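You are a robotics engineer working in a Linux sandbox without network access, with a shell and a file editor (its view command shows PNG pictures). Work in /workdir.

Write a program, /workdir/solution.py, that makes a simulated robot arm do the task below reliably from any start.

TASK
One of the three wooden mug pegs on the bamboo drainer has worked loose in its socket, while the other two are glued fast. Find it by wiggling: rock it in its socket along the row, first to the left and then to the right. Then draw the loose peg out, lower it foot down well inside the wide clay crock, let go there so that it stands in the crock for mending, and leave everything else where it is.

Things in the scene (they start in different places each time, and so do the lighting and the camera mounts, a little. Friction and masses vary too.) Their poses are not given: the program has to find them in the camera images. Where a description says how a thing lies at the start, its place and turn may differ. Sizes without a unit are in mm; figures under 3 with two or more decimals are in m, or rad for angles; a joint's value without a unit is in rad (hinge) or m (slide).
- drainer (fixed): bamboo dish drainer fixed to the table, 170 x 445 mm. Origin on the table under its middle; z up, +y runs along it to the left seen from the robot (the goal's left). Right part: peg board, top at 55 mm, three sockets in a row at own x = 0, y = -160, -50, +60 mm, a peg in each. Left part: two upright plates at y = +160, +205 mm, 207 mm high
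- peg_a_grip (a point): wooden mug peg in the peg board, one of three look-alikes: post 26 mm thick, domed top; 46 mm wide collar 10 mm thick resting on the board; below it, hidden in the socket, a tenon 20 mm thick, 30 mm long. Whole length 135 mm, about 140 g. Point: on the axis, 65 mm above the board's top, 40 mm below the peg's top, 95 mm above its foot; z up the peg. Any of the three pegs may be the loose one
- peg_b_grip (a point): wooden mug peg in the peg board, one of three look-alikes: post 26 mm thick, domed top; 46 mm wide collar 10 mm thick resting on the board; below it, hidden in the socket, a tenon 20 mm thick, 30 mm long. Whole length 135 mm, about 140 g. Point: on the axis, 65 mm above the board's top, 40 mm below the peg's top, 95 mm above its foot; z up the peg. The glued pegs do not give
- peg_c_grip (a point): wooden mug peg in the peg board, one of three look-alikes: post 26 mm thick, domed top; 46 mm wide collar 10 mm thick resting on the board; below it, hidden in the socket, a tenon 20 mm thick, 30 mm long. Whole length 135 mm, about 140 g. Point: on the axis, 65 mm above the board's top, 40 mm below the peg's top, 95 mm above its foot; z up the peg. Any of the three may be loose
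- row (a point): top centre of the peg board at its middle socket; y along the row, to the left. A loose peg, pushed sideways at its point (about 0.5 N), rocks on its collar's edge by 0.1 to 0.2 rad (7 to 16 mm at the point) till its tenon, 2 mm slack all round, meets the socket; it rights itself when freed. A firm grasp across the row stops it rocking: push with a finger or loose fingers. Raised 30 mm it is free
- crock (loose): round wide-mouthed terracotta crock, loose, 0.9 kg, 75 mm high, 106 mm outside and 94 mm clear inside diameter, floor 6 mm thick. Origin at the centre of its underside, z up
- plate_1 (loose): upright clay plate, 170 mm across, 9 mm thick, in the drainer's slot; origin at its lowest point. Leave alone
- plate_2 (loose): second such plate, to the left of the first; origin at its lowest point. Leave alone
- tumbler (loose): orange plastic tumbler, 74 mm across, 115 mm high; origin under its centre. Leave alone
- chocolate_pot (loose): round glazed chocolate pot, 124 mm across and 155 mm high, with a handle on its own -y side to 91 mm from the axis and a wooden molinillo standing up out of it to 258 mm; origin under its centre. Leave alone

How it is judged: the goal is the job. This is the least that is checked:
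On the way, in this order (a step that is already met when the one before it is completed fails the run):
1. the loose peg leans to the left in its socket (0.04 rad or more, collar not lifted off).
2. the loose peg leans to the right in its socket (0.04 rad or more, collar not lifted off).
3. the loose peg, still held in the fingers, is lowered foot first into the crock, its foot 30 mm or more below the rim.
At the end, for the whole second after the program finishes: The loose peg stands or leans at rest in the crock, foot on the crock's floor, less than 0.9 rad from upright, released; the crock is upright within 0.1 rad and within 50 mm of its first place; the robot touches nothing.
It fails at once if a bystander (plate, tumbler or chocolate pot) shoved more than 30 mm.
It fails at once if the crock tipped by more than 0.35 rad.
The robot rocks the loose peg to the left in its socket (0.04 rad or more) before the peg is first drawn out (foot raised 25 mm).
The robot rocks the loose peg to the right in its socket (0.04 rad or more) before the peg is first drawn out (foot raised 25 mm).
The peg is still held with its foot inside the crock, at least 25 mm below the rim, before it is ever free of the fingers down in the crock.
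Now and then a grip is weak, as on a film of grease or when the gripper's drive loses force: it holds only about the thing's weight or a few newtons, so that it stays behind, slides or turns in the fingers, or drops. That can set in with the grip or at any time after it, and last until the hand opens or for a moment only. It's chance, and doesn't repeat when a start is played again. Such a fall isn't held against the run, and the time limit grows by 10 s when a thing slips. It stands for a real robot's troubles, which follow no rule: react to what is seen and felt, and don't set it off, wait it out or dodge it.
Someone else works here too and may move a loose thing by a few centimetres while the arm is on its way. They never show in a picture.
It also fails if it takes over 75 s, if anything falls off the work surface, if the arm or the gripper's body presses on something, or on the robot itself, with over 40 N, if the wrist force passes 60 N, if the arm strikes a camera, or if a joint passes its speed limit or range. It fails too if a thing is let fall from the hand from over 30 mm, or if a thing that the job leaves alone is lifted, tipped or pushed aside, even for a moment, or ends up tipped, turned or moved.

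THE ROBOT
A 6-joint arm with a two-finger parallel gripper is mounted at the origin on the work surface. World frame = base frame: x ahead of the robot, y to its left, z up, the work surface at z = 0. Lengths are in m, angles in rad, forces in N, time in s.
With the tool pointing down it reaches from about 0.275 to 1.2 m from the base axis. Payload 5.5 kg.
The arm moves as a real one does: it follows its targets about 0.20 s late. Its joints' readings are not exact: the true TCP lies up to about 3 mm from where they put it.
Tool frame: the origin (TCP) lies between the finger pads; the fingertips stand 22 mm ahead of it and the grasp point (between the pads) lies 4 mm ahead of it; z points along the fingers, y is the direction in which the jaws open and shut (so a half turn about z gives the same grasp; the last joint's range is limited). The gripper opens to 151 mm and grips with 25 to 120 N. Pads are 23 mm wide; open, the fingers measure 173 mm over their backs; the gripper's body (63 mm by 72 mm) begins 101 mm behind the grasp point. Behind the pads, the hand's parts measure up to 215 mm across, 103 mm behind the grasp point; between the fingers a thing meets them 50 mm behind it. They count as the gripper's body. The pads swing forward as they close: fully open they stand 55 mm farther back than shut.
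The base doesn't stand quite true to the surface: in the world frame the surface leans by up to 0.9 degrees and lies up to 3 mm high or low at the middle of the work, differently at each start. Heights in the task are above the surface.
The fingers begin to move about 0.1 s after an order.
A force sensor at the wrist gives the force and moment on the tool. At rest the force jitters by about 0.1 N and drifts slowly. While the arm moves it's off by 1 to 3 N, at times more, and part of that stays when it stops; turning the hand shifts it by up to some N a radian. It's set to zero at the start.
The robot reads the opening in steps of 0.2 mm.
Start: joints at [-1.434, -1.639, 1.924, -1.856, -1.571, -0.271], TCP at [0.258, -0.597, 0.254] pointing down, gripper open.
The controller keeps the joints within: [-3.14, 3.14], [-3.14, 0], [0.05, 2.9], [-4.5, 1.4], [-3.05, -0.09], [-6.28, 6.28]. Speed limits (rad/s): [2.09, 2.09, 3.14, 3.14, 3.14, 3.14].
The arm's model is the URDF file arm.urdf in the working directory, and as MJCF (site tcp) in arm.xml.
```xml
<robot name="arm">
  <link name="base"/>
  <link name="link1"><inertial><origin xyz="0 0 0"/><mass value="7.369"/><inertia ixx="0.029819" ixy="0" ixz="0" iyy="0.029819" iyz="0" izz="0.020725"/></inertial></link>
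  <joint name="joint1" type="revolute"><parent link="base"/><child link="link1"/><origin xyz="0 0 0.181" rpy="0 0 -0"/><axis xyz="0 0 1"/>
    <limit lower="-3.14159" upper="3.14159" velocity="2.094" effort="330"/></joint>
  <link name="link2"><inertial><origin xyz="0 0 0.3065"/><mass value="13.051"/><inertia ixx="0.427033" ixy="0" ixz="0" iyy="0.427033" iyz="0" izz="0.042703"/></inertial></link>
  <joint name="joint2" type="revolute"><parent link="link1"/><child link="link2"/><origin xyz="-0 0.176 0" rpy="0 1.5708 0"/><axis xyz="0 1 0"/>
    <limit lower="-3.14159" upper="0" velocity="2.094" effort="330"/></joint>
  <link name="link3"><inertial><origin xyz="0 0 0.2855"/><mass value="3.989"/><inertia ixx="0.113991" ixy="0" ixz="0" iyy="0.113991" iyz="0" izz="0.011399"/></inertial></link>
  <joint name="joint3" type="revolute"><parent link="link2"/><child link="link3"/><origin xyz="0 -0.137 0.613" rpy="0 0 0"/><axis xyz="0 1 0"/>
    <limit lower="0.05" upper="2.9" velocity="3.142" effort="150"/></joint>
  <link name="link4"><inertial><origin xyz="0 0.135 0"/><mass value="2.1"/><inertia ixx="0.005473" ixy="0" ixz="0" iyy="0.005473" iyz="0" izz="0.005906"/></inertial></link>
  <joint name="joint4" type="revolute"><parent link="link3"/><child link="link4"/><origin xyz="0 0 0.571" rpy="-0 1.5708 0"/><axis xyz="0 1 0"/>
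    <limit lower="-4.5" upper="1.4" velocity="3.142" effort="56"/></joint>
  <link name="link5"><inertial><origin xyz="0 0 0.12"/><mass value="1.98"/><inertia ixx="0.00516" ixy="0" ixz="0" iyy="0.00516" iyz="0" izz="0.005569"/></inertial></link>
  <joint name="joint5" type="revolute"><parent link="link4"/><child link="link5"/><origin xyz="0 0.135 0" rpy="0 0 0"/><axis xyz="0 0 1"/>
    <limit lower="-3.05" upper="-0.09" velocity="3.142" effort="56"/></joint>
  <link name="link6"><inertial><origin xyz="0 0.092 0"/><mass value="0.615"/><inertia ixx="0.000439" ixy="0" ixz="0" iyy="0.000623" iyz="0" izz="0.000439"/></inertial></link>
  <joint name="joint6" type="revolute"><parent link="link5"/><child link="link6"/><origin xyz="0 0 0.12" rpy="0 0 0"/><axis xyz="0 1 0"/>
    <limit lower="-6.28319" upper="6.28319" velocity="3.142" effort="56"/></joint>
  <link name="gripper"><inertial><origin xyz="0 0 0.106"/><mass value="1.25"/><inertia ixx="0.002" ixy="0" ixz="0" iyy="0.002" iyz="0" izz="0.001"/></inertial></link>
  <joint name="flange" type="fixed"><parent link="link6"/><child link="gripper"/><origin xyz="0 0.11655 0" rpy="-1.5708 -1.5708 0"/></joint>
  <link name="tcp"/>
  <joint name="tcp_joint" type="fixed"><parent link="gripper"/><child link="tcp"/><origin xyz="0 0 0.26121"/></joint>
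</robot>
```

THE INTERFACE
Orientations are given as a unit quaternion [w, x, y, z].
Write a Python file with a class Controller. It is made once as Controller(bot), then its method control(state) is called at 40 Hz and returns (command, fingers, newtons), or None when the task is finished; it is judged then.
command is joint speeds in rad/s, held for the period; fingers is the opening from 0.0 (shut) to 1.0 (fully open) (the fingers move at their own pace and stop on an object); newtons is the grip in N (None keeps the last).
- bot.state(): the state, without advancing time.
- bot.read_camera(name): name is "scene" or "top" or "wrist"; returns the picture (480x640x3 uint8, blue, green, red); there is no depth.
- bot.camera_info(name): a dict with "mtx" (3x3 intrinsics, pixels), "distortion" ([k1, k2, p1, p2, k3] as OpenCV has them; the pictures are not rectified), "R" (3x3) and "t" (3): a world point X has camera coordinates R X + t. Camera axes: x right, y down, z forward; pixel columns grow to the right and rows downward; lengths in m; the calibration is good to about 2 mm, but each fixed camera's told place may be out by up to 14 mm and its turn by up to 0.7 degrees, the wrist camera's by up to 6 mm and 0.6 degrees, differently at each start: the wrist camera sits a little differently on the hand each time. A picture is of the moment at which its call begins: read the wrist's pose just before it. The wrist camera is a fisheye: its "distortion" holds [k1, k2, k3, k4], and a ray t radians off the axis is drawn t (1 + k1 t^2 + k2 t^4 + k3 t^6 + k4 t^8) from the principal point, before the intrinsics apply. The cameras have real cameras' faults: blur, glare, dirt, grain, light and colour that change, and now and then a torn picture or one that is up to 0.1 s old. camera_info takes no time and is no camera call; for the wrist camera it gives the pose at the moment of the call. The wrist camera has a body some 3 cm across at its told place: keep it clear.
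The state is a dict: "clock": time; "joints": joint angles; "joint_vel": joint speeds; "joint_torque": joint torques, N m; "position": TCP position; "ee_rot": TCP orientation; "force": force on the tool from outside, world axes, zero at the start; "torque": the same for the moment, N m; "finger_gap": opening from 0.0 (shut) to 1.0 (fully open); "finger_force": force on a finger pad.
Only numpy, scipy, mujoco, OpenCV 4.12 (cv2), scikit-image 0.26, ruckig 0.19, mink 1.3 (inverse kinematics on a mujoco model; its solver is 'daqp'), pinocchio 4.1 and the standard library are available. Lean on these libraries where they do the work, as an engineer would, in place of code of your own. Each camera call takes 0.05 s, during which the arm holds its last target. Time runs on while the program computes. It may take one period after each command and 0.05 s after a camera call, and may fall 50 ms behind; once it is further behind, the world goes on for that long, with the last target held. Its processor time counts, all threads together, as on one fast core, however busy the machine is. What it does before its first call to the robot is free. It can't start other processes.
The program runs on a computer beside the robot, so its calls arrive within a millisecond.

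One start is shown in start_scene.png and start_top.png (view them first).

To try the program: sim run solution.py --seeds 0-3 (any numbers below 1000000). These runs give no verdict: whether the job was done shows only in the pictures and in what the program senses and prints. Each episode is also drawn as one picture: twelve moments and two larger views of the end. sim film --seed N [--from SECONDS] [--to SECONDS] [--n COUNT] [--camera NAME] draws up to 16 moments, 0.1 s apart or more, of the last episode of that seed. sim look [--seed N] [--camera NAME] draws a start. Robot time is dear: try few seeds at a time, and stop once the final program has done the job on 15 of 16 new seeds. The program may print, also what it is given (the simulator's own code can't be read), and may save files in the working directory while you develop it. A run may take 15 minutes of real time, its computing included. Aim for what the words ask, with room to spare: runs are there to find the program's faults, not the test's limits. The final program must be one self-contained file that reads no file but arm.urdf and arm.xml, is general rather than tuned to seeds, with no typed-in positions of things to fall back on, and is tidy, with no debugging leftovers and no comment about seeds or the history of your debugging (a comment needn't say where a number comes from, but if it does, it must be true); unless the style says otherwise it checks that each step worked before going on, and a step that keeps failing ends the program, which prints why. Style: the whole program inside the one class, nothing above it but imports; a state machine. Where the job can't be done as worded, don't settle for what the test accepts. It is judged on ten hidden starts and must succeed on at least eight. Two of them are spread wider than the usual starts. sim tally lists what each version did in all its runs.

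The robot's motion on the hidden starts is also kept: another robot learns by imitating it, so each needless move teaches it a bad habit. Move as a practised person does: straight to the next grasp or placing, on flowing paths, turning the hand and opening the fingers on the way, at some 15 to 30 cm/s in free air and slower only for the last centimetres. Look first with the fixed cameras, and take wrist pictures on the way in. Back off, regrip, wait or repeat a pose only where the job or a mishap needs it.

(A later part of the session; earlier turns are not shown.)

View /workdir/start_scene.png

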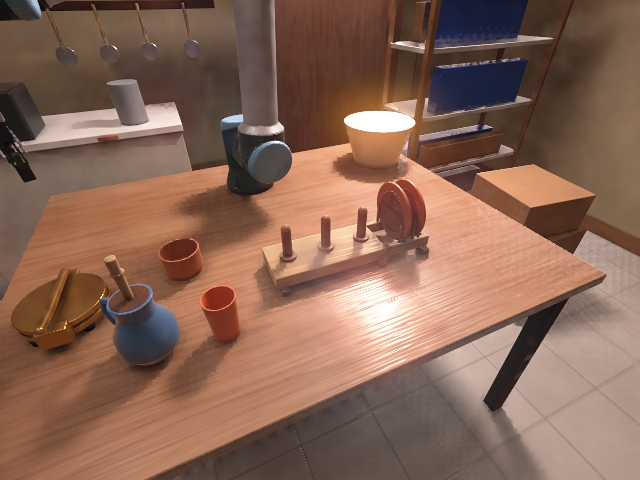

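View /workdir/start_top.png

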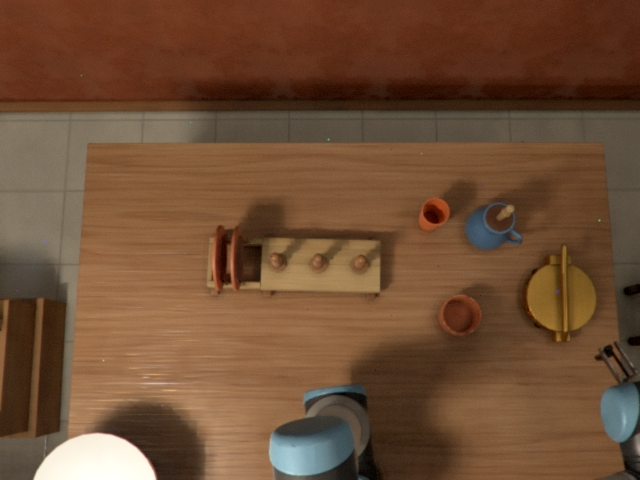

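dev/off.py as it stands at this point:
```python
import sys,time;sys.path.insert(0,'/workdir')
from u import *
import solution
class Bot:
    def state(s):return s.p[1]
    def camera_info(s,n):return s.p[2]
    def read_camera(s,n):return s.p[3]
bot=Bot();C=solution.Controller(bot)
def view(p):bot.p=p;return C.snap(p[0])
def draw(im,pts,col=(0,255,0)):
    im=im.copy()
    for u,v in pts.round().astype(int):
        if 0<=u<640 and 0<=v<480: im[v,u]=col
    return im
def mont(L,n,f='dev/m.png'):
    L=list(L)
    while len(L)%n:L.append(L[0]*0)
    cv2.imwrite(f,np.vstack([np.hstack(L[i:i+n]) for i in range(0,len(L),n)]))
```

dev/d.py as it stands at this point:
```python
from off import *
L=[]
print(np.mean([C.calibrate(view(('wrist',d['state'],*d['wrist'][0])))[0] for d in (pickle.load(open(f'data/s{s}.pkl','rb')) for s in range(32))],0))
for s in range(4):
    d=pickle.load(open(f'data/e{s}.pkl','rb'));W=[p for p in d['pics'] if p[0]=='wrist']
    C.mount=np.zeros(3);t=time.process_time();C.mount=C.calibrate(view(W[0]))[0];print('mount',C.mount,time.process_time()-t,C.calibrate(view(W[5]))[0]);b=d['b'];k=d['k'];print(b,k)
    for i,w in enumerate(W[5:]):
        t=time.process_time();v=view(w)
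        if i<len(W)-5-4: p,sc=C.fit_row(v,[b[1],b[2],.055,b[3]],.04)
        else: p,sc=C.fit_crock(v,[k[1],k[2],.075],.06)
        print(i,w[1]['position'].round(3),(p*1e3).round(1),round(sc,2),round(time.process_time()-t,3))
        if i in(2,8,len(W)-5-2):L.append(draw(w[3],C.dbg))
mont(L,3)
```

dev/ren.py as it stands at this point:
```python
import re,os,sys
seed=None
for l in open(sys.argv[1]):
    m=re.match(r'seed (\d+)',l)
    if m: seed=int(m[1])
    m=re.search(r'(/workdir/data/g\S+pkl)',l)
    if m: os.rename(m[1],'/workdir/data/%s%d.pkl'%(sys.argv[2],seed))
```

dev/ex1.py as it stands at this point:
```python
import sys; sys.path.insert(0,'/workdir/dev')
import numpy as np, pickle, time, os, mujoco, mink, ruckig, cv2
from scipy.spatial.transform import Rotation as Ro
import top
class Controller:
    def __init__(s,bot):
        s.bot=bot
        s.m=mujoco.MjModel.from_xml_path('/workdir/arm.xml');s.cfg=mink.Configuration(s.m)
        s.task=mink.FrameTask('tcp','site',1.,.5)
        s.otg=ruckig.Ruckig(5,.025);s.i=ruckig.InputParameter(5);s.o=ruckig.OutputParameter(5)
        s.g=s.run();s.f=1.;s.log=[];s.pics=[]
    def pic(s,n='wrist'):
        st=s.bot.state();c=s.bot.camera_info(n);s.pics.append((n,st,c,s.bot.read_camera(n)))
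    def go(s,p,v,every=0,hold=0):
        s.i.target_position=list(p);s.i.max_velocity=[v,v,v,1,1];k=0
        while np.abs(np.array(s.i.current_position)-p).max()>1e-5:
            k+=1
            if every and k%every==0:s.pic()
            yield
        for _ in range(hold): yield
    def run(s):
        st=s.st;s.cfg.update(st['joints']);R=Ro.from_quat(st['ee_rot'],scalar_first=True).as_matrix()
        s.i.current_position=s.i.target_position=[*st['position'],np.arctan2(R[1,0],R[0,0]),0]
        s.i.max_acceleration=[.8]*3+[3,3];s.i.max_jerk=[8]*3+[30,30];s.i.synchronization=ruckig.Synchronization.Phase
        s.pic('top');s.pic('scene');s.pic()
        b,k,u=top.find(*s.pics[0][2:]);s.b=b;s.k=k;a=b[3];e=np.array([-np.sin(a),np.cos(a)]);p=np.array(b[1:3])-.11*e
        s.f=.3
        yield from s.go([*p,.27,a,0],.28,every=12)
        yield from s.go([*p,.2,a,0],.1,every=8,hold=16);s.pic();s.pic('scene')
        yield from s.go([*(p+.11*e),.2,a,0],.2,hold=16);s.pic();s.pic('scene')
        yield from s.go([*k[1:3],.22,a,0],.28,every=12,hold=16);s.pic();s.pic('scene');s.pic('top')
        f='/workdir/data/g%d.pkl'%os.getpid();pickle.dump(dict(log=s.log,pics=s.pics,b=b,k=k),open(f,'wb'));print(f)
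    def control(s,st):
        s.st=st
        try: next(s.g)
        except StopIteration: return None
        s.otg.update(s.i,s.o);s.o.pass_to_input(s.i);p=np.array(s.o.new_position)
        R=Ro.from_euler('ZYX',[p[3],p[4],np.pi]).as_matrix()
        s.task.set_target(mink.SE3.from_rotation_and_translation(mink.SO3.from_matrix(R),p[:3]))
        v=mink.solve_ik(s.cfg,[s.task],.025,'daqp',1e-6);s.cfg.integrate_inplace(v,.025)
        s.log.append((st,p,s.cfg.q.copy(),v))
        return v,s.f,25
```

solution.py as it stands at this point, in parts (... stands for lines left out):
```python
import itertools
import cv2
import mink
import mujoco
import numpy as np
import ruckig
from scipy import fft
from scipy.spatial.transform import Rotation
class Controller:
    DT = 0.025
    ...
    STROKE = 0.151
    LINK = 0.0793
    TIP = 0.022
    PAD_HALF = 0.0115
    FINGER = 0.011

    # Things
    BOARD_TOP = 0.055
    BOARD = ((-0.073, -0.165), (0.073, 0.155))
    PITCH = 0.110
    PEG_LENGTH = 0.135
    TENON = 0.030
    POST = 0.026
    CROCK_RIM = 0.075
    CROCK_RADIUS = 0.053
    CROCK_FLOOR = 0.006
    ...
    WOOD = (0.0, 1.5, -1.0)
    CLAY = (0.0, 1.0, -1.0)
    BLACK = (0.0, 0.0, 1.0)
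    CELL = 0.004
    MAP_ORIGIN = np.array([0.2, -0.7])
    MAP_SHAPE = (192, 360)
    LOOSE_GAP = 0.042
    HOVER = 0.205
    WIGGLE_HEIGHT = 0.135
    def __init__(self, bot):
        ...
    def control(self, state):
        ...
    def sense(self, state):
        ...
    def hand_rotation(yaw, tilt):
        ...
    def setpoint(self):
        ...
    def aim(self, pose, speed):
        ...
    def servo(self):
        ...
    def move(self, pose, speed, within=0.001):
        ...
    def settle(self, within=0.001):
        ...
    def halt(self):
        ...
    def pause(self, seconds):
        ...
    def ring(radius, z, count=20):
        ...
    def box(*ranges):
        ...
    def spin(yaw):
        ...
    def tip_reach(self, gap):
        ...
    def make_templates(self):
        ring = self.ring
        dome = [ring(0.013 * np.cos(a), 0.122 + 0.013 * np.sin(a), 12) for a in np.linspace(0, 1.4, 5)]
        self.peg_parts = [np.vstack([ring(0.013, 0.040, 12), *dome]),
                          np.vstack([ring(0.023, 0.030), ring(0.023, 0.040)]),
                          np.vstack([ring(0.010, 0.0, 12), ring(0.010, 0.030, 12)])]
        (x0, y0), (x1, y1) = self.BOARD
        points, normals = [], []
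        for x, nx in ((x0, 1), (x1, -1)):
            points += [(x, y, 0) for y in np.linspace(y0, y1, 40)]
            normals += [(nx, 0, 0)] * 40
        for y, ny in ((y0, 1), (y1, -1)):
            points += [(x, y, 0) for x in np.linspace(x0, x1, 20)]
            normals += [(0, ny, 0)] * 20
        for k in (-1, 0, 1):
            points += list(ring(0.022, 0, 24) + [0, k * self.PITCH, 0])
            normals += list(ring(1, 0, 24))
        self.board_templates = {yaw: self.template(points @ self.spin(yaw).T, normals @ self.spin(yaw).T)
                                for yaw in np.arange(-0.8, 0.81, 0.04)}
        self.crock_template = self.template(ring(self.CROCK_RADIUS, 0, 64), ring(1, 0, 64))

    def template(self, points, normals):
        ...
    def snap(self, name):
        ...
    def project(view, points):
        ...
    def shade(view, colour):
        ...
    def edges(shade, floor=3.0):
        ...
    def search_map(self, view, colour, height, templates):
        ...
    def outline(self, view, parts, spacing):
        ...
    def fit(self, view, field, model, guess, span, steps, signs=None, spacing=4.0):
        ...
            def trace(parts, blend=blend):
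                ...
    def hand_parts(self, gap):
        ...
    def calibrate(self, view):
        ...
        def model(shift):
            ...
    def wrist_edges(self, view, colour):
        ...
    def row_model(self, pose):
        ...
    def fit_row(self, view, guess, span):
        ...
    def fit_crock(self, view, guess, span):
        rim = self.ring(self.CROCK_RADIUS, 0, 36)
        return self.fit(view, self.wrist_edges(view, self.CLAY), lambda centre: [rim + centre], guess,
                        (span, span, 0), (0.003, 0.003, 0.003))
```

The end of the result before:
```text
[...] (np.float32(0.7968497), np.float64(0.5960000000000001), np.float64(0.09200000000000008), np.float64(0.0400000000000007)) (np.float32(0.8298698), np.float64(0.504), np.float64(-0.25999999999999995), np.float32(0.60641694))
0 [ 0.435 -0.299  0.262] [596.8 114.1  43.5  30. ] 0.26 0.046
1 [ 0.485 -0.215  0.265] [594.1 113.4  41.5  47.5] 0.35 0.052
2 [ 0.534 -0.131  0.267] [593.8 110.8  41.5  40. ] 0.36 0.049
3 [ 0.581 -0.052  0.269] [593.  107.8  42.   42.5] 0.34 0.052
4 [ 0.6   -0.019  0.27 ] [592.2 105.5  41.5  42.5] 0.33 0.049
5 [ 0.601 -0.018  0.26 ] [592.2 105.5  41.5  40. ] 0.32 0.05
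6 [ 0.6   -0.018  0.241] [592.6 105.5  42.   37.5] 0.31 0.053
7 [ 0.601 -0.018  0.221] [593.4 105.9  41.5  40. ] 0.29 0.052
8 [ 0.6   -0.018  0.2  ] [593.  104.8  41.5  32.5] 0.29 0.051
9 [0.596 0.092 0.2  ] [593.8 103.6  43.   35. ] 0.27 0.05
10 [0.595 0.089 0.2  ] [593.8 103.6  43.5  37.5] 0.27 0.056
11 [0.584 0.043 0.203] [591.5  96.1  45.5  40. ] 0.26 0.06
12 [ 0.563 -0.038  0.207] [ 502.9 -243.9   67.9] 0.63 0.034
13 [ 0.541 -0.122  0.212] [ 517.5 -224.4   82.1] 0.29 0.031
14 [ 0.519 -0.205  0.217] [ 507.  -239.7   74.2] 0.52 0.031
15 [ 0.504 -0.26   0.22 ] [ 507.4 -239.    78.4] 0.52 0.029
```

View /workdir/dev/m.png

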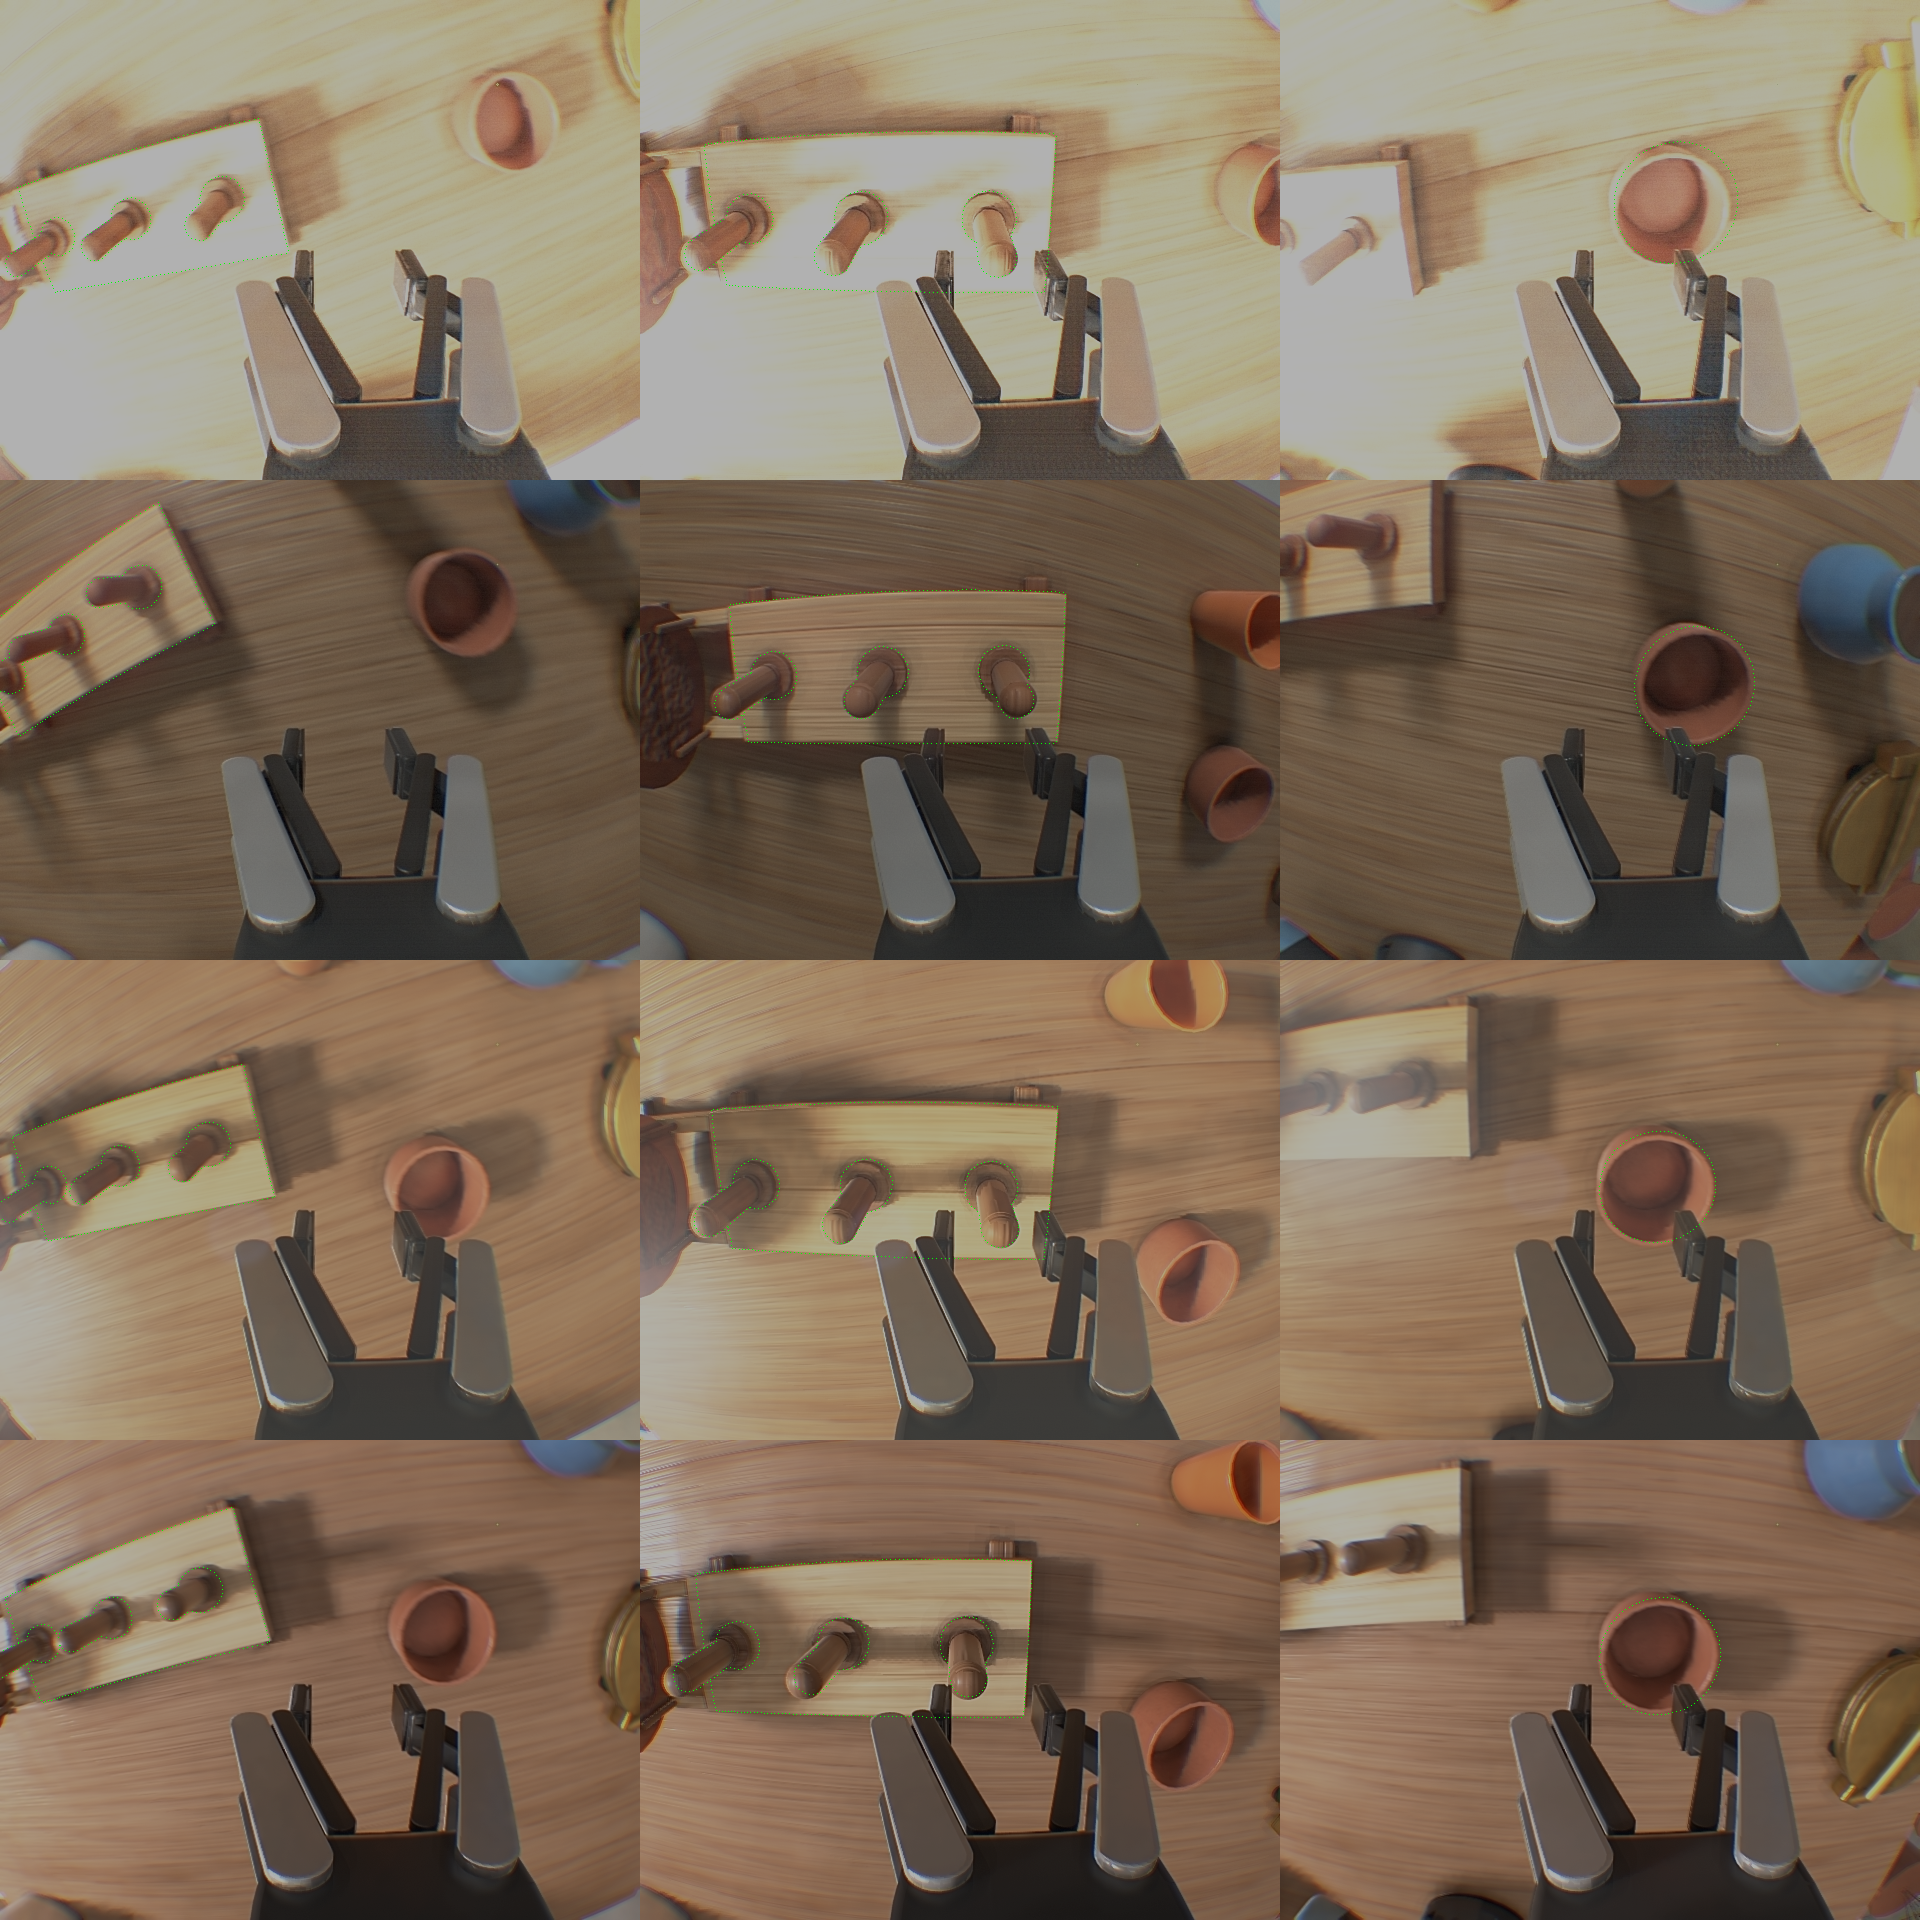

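```bash
cd /workdir; cat > dev/d.py <<'E'
from off import *
L=[]
for s in range(4):
    d=pickle.load(open(f'data/e{s}.pkl','rb'));W=[p for p in d['pics'] if p[0]=='wrist']
    C.mount=np.zeros(3);C.mount=C.calibrate(view(W[0]))[0];b=d['b'];k=d['k']
    for i in (10,13,14):
        w=W[i];v=view(w);p,sc=C.fit_row(v,[b[1],b[2],.055,b[3]],.04)
        f=C.wrist_edges(v,C.WOOD)
        p2,sc2=C.fit(v,f,lambda q:C.row_model(q)[:-1],p,(0,0,0.008,0),(.002,.002,.004,.01))
        if i==13:L.append(cv2.resize(draw(w[3],C.dbg)[110:330,30:450],None,fx=2.2,fy=2.2))
        def bm(q):
            return [C.box((-q[0],q[1]),(-q[2],q[3]),(0,))@C.spin(p2[3]).T+p2[:3]]
        q,sc3=C.fit(v,f,bm,[.073,.073,.165,.155],(.004,)*4,(.002,)*4,[-1])
        print(s,(p*1e3).round(1),(p2*1e3).round(1),round(sc2,2),(q*1e3).round(1))
    w=d['pics'][1];L.append(cv2.resize(w[3][205:315,90:300],None,fx=4.4,fy=4.4,interpolation=cv2.INTER_CUBIC))
mont(L,2)
E
export OMP_NUM_THREADS=1 OPENBLAS_NUM_THREADS=1; python dev/d.py
```

View /workdir/dev/m.png

```text
0 [ 514.6   90.5   52.5 -205. ] [ 515.1   89.8   53.5 -207.5] 0.65 [ 73.   70.2 164.2 160. ]
0 [ 515.    89.4   54.5 -205. ] [ 514.8   89.4   54.  -206.2] 0.65 [ 72.2  72.2 164.5 160.5]
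0 [ 515.4   89.    53.5 -202.5] [ 515.4   89.    53.5 -201.2] 0.57 [ 72.2  70.8 164.8 158.8]
1 [643.2 148.8  48.  202.5] [643.5 149.   49.5 206.3] 0.55 [ 70.8  71.8 165.8 156. ]
1 [643.6 148.8  48.5 205. ] [644.1 148.5  50.5 206.3] 0.58 [ 71.   71.5 165.2 157. ]
1 [643.6 148.8  49.5 205. ] [644.1 149.   50.5 208.8] 0.54 [ 71.   71.5 165.8 155.8]
2 [ 614.4   98.8   48.5 -180. ] [ 614.4   98.5   49.  -181.2] 0.55 [ 71.   72.2 164.8 158.2]
2 [ 614.8   99.1   49.5 -180. ] [ 614.5   99.1   49.5 -182.5] 0.57 [ 71.   71.5 165.  158.2]
2 [ 615.1   98.8   51.  -177.5] [ 614.6   98.8   50.5 -178.7] 0.54 [ 70.2  74.  164.5 157.8]
3 [592.2 105.5  41.5  40. ] [593.2 105.5  47.   43.8] 0.5 [ 69.7  71.2 164.5 159.8]
3 [593.  104.8  41.5  32.5] [594.  105.   49.   42.5] 0.48 [ 68.7  70.8 164.  159.5]
3 [593.8 103.6  43.   35. ] [594.5 104.9  48.5  42.5] 0.47 [ 68.5  71.2 164.  158.5]
```

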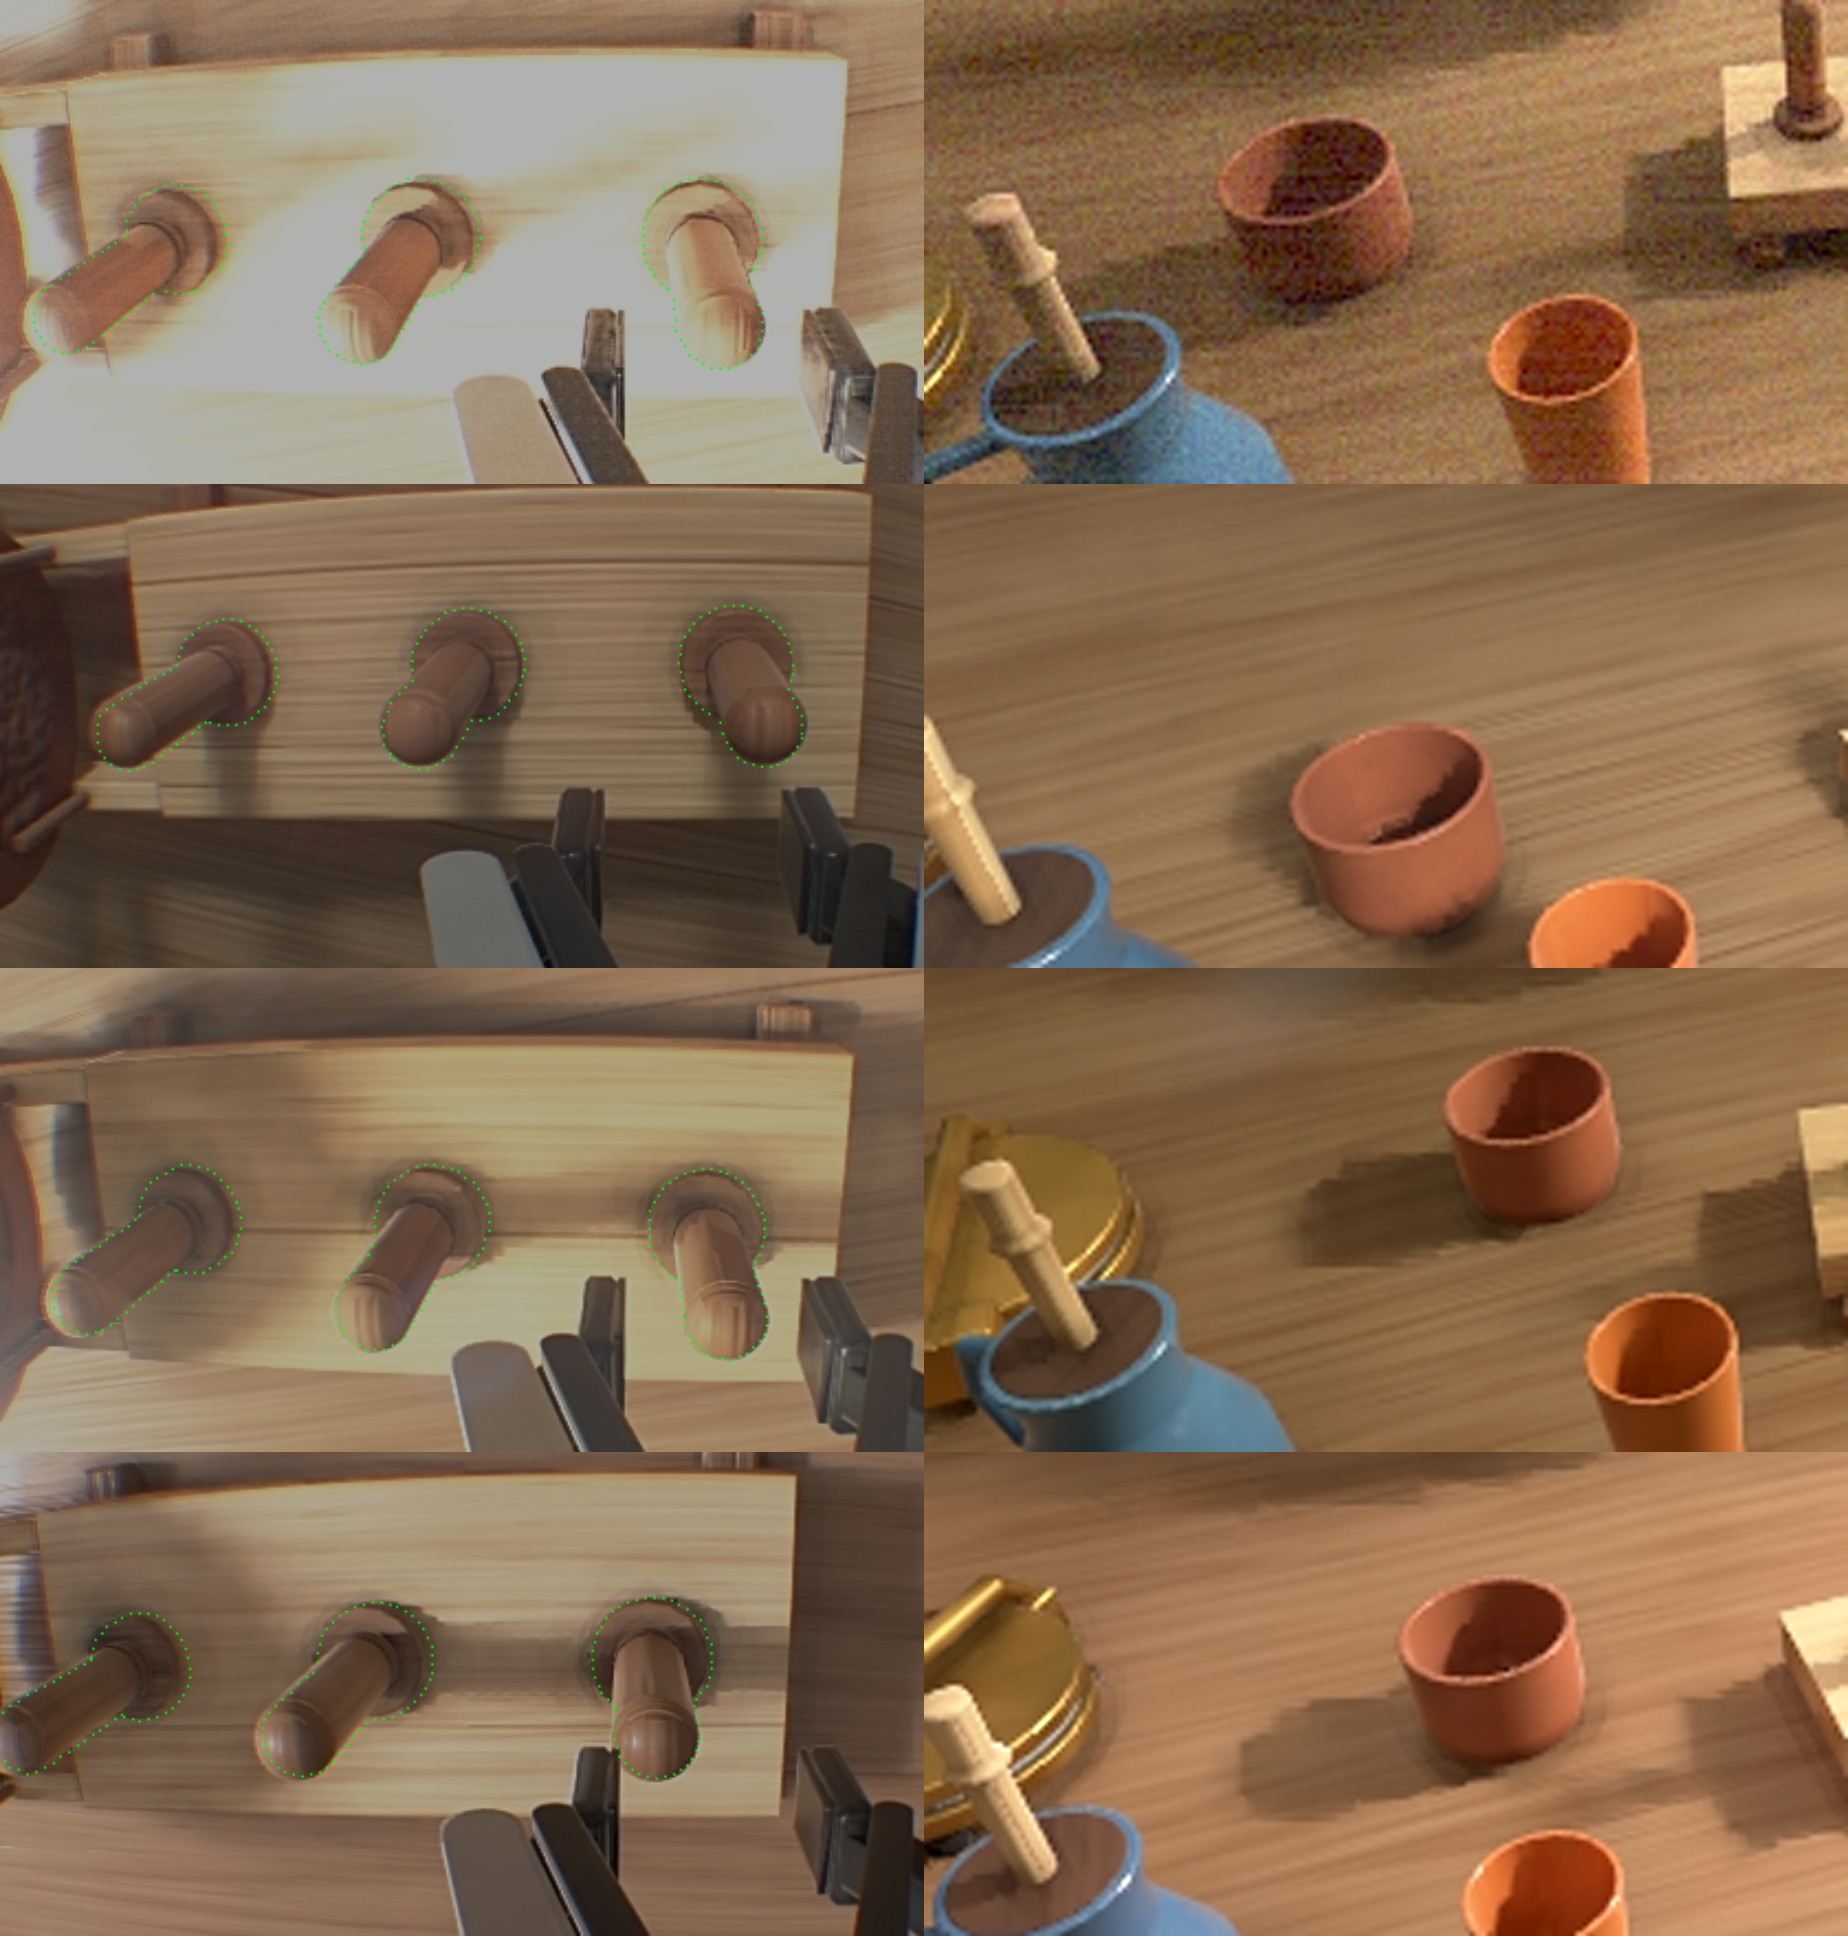

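```bash
cd /workdir; python - <<'E'
s=open('solution.py').read()
s=s.replace("((-0.073, -0.165), (0.073, 0.155))","((-0.070, -0.165), (0.070, 0.160))")
s=s.replace('''        rim = self.ring(self.CROCK_RADIUS, 0, 36)
        return self.fit(view, self.wrist_edges(view, self.CLAY), lambda centre: [rim + centre], guess,
                        (span, span, 0), (0.003, 0.003, 0.003))
''','''        def model(centre):
            return [self.crock_part + [*centre, self.table]]

        return self.fit(view, self.wrist_edges(view, self.CLAY), model, guess, (span, span), (0.003, 0.003), spacing=3.0)
''')
s=s.replace('''        (x0, y0), (x1, y1) = self.BOARD
''','''        self.crock_part = np.vstack([ring(self.CROCK_RADIUS, self.CROCK_RIM, 36), ring(self.CROCK_RADIUS, 0.018, 36),
                                     ring(0.044, 0.0, 36)])
        (x0, y0), (x1, y1) = self.BOARD
''')
s=s.replace("0.013 * np.sin(a), 12)","0.013 * np.sin(a))").replace("ring(0.013, 0.040, 12)","ring(0.013, 0.040)")
s+='''
    # ------------------------------------------------------------------ states

    @property
    def table(self):
        return self.row[2] - self.BOARD_TOP

    def over_peg(self, height, aside=0.0):
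        along = self.spin(self.row[3])[:2, 1]
        return np.array([*(self.row[:2] + (self.peg * self.PITCH + aside) * along), self.table + height, self.row[3], 0.0])

    def survey(self):
        top = self.snap("top")
        match, place, yaw = self.search_map(top, (0, 1.25, -1), self.BOARD_TOP, self.board_templates)
        self.row = np.array([*place, self.BOARD_TOP, yaw])
        match, self.crock, _ = self.search_map(top, self.CLAY, self.CROCK_RIM, {0: self.crock_template})
        self.mount, match = self.calibrate(self.snap("wrist"))
        self.peg = -1
        yield
        return "approach"

    def approach(self):
        self.gap = self.LOOSE_GAP
        for distance in (0.13, 0.04, 0.006):
            self.aim(self.over_peg(self.HOVER), 0.29)
            while np.linalg.norm(self.tcp[:2] - self.over_peg(0)[:2]) > distance:
                yield
            self.row, match = self.fit_row(self.snap("wrist"), self.row, 0.042)
            print(self.clock, self.row, match)
            yield
        return "straddle"

    def straddle(self):
        yield from self.move(self.over_peg(self.WIGGLE_HEIGHT), 0.12)
        yield from self.settle()
        return "wiggle"

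    def push(self, side):
        along = side * self.spin(self.row[3])[:, 1]
        self.aim(self.over_peg(self.WIGGLE_HEIGHT, side * 0.035), 0.010)
        while -(self.force - self.rest) @ along < 5 or False:
            if np.linalg.norm(self.setpoint[:3] - self.plan.target_position[:3]) < 1e-4:
                break
            yield
        self.halt()
        return (self.tcp - self.over_peg(0)[:3]) @ along * side

    def wiggle(self):
        self.rest = self.force
        left = yield from self.push(1)
        self.snap("wrist")
        right = yield from self.push(-1)
        self.snap("wrist")
        play = left - right - (self.opening - self.POST)
        print(self.clock, self.peg, left, right, play)
        self.middle = (left + right) / 2
        yield from self.move(self.over_peg(self.WIGGLE_HEIGHT, self.middle), 0.04)
        if play > 0.008:
            return "grasp"
        if self.peg == 1:
            return None
        yield from self.move(self.over_peg(self.HOVER, self.middle), 0.2, 0.01)
        self.peg += 1
        yield from self.move(self.over_peg(self.HOVER), 0.2, 0.003)
        return "straddle"

    def grasp(self):
        yield from self.move(self.over_peg(0.12, self.middle), 0.06)
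        yield from self.settle()
        self.gap, self.grip = 0.0, 40.0
        yield from self.pause(0.8)
        self.snap("wrist")
        yield from self.move(self.over_peg(0.16, self.middle), 0.06, 0.003)
        self.snap("wrist")
        yield from self.move(self.over_peg(0.285, self.middle), 0.25, 0.02)
        self.snap("wrist")
        for distance in (0.13, 0.04, 0.006):
            self.aim([*self.crock, self.table + 0.285, self.row[3], 0], 0.25)
            while np.linalg.norm(self.tcp[:2] - self.crock) > distance:
                yield
            self.crock, match = self.fit_crock(self.snap("wrist"), self.crock, 0.06)
            print(self.clock, self.crock, match)
            yield
        yield from self.move([*self.crock, self.table + 0.20, self.row[3], 0], 0.15, 0.005)
        self.snap("wrist")
        yield from self.move([*self.crock, self.table + 0.12, self.row[3], 0], 0.15, 0.005)
        self.snap("wrist")
        self.aim([*self.crock, self.table + 0.085, self.row[3], 0], 0.01)
        yield from self.pause(0.4)
        self.rest = self.force
        while (self.force - self.rest)[2] < 4 and self.tcp[2] > self.table + 0.086:
            yield
        print("floor", self.tcp[2] - self.table, self.table)
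        self.halt()
        yield from self.pause(0.3)
        self.gap = 0.05
        yield from self.pause(0.6)
        yield from self.move([*self.crock, self.table + 0.2, self.row[3], 0], 0.15)
        yield from self.settle()
        self.snap("wrist")
'''
open('solution.py','w').write(s)
E
cat > dev/wrap.py <<'E'
import sys
sys.path.insert(0,'/workdir')
import numpy as np,pickle,os,time,traceback
import solution
np.set_printoptions(precision=4,suppress=True,linewidth=200)
class Rec:
    def __init__(s,b): s.b=b;s.pics=[];s.owner=None
    def state(s): s.st=s.b.state();return s.st
    def camera_info(s,n): s.c=s.b.camera_info(n);return s.c
    def read_camera(s,n):
        im=s.b.read_camera(n);s.pics.append((n,s.st,dict(s.c),im,s.owner.state));return im
class Controller(solution.Controller):
    def __init__(s,bot):
        super().__init__(Rec(bot));s.bot.owner=s;s.log=[];s.last=None
    def hook(s,st,r): return r
    def control(s,st):
        try: r=s.hook(st,super().control(st))
        except Exception: traceback.print_exc(file=sys.stdout);r=None
        if s.state!=s.last: print('  >%.2f %s'%(st['clock'],s.state));s.last=s.state
        s.log.append((st,s.setpoint,s.state))
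        if r is None:
            f='/workdir/data/g%d.pkl'%os.getpid()
            pickle.dump(dict(log=s.log,pics=s.bot.pics,**{k:getattr(s,k,None) for k in('row','crock','mount','peg')}),open(f,'wb'));print(f)
        return r
E
cat > dev/go.sh <<'E'
#!/bin/bash
cd /workdir; sim run ${3:-dev/wrap.py} --seeds $1 | tee dev/l.log; python dev/ren.py dev/l.log ${2:-r}
E
chmod +x dev/go.sh; dev/go.sh 0-2
```

```text
seed 0: ran (35.83 s)
  peaks (forces smoothed over 0.04 s; joint_speed as a share of its limit): {'wrist_N': 14.46, 'joint_speed': 0.3}
  printed:
      >0.00 survey
      >0.12 approach
    2.225 [ 0.5146  0.0891  0.056  -0.205 ] 0.37671039
    2.6 [ 0.5146  0.0899  0.055  -0.2025] 0.39195144
    2.85 [ 0.515   0.0895  0.055  -0.2075] 0.4079564
      >2.92 straddle
      >3.98 wiggle
    6.85 -1 0.006879898493103831 -0.009627122371706757 0.0005654691406726566
      >8.38 straddle
      >9.43 wiggle
    12.3 0 0.0069133431045631305 -0.00958069624816803 0.0005524876285932269
      >13.82 straddle
      >14.88 wiggle
    21.9 1 0.020775398066017237 -0.02309320464271676 0.027927050984596063
      >22.55 grasp
    27.4 [ 0.457  -0.3365] 0.38158962
    27.825 [ 0.4551 -0.3354] 0.3380716
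    28.1 [ 0.454  -0.3339] 0.4249504
    floor 0.09677229590994454 6.938893903907228e-18
      >34.48 None
    /workdir/data/g19760.pkl
seed 1: ran (36.62 s, 0.07 s of it while the program computed)
  peaks (forces smoothed over 0.04 s; joint_speed as a share of its limit): {'wrist_N': 14.37, 'joint_speed': 0.27}
  printed:
      >0.00 survey
      >0.19 approach
    2.7917 [0.644  0.1506 0.0515 0.21  ] 0.3881326
    3.1417 [0.644  0.1495 0.051  0.21  ] 0.36251408
    3.5917 [0.6455 0.1473 0.05   0.21  ] 0.3331294
      >3.67 straddle
      >4.72 wiggle
    7.7917 -1 0.008752531842132687 -0.007821135133903458 0.0006321152518982132
      >9.32 straddle
      >10.37 wiggle
    13.4417 0 0.00880261859499225 -0.007767296276786362 0.0006283631476406808
      >14.97 straddle
      >16.02 wiggle
    23.3417 1 0.022894248216271455 -0.021764087633887718 0.02871678412602124
      >23.99 grasp
    28.7417 [ 0.5806 -0.2795] 0.5950991
    29.2667 [ 0.5795 -0.2776] 0.48782122
    29.4917 [ 0.5795 -0.2757] 0.5019228
    floor 0.10221898967220128 -0.0049999999999999975
      >35.27 None
    /workdir/data/g19761.pkl
seed 2: ran (30.0 s)
  peaks (forces smoothed over 0.04 s; joint_speed as a share of its limit): {'wrist_N': 14.49, 'joint_speed': 0.27}
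  printed:
      >0.00 survey
      >0.12 approach
    2.45 [ 0.6144  0.0999  0.0475 -0.18  ] 0.28761584
    2.775 [ 0.6148  0.0988  0.0485 -0.185 ] 0.2616266
    3.05 [ 0.6148  0.0991  0.049  -0.185 ] 0.29251745
      >3.12 straddle
      >4.15 wiggle
    7.225 -1 0.008807285589153713 -0.007677667109079089 0.0005434009740948702
      >8.75 straddle
      >9.80 wiggle
    16.9 0 0.022193711819111412 -0.020921011307807554 0.027173171402781037
      >17.52 grasp
    21.6 [ 0.4589 -0.2197] 0.6117335
    22.075 [ 0.4566 -0.2194] 0.4625602
    22.35 [ 0.4566 -0.2182] 0.51681733
    floor 0.09758409565581894 -0.006000000000000005
      >28.65 None
    /workdir/data/g19759.pkl
seed 0 drawn, picture: /workdir/pics/film_39_0.png
seed 1 drawn, picture: /workdir/pics/film_39_1.png
seed 2 drawn, picture: /workdir/pics/film_39_2.png
3 run
```

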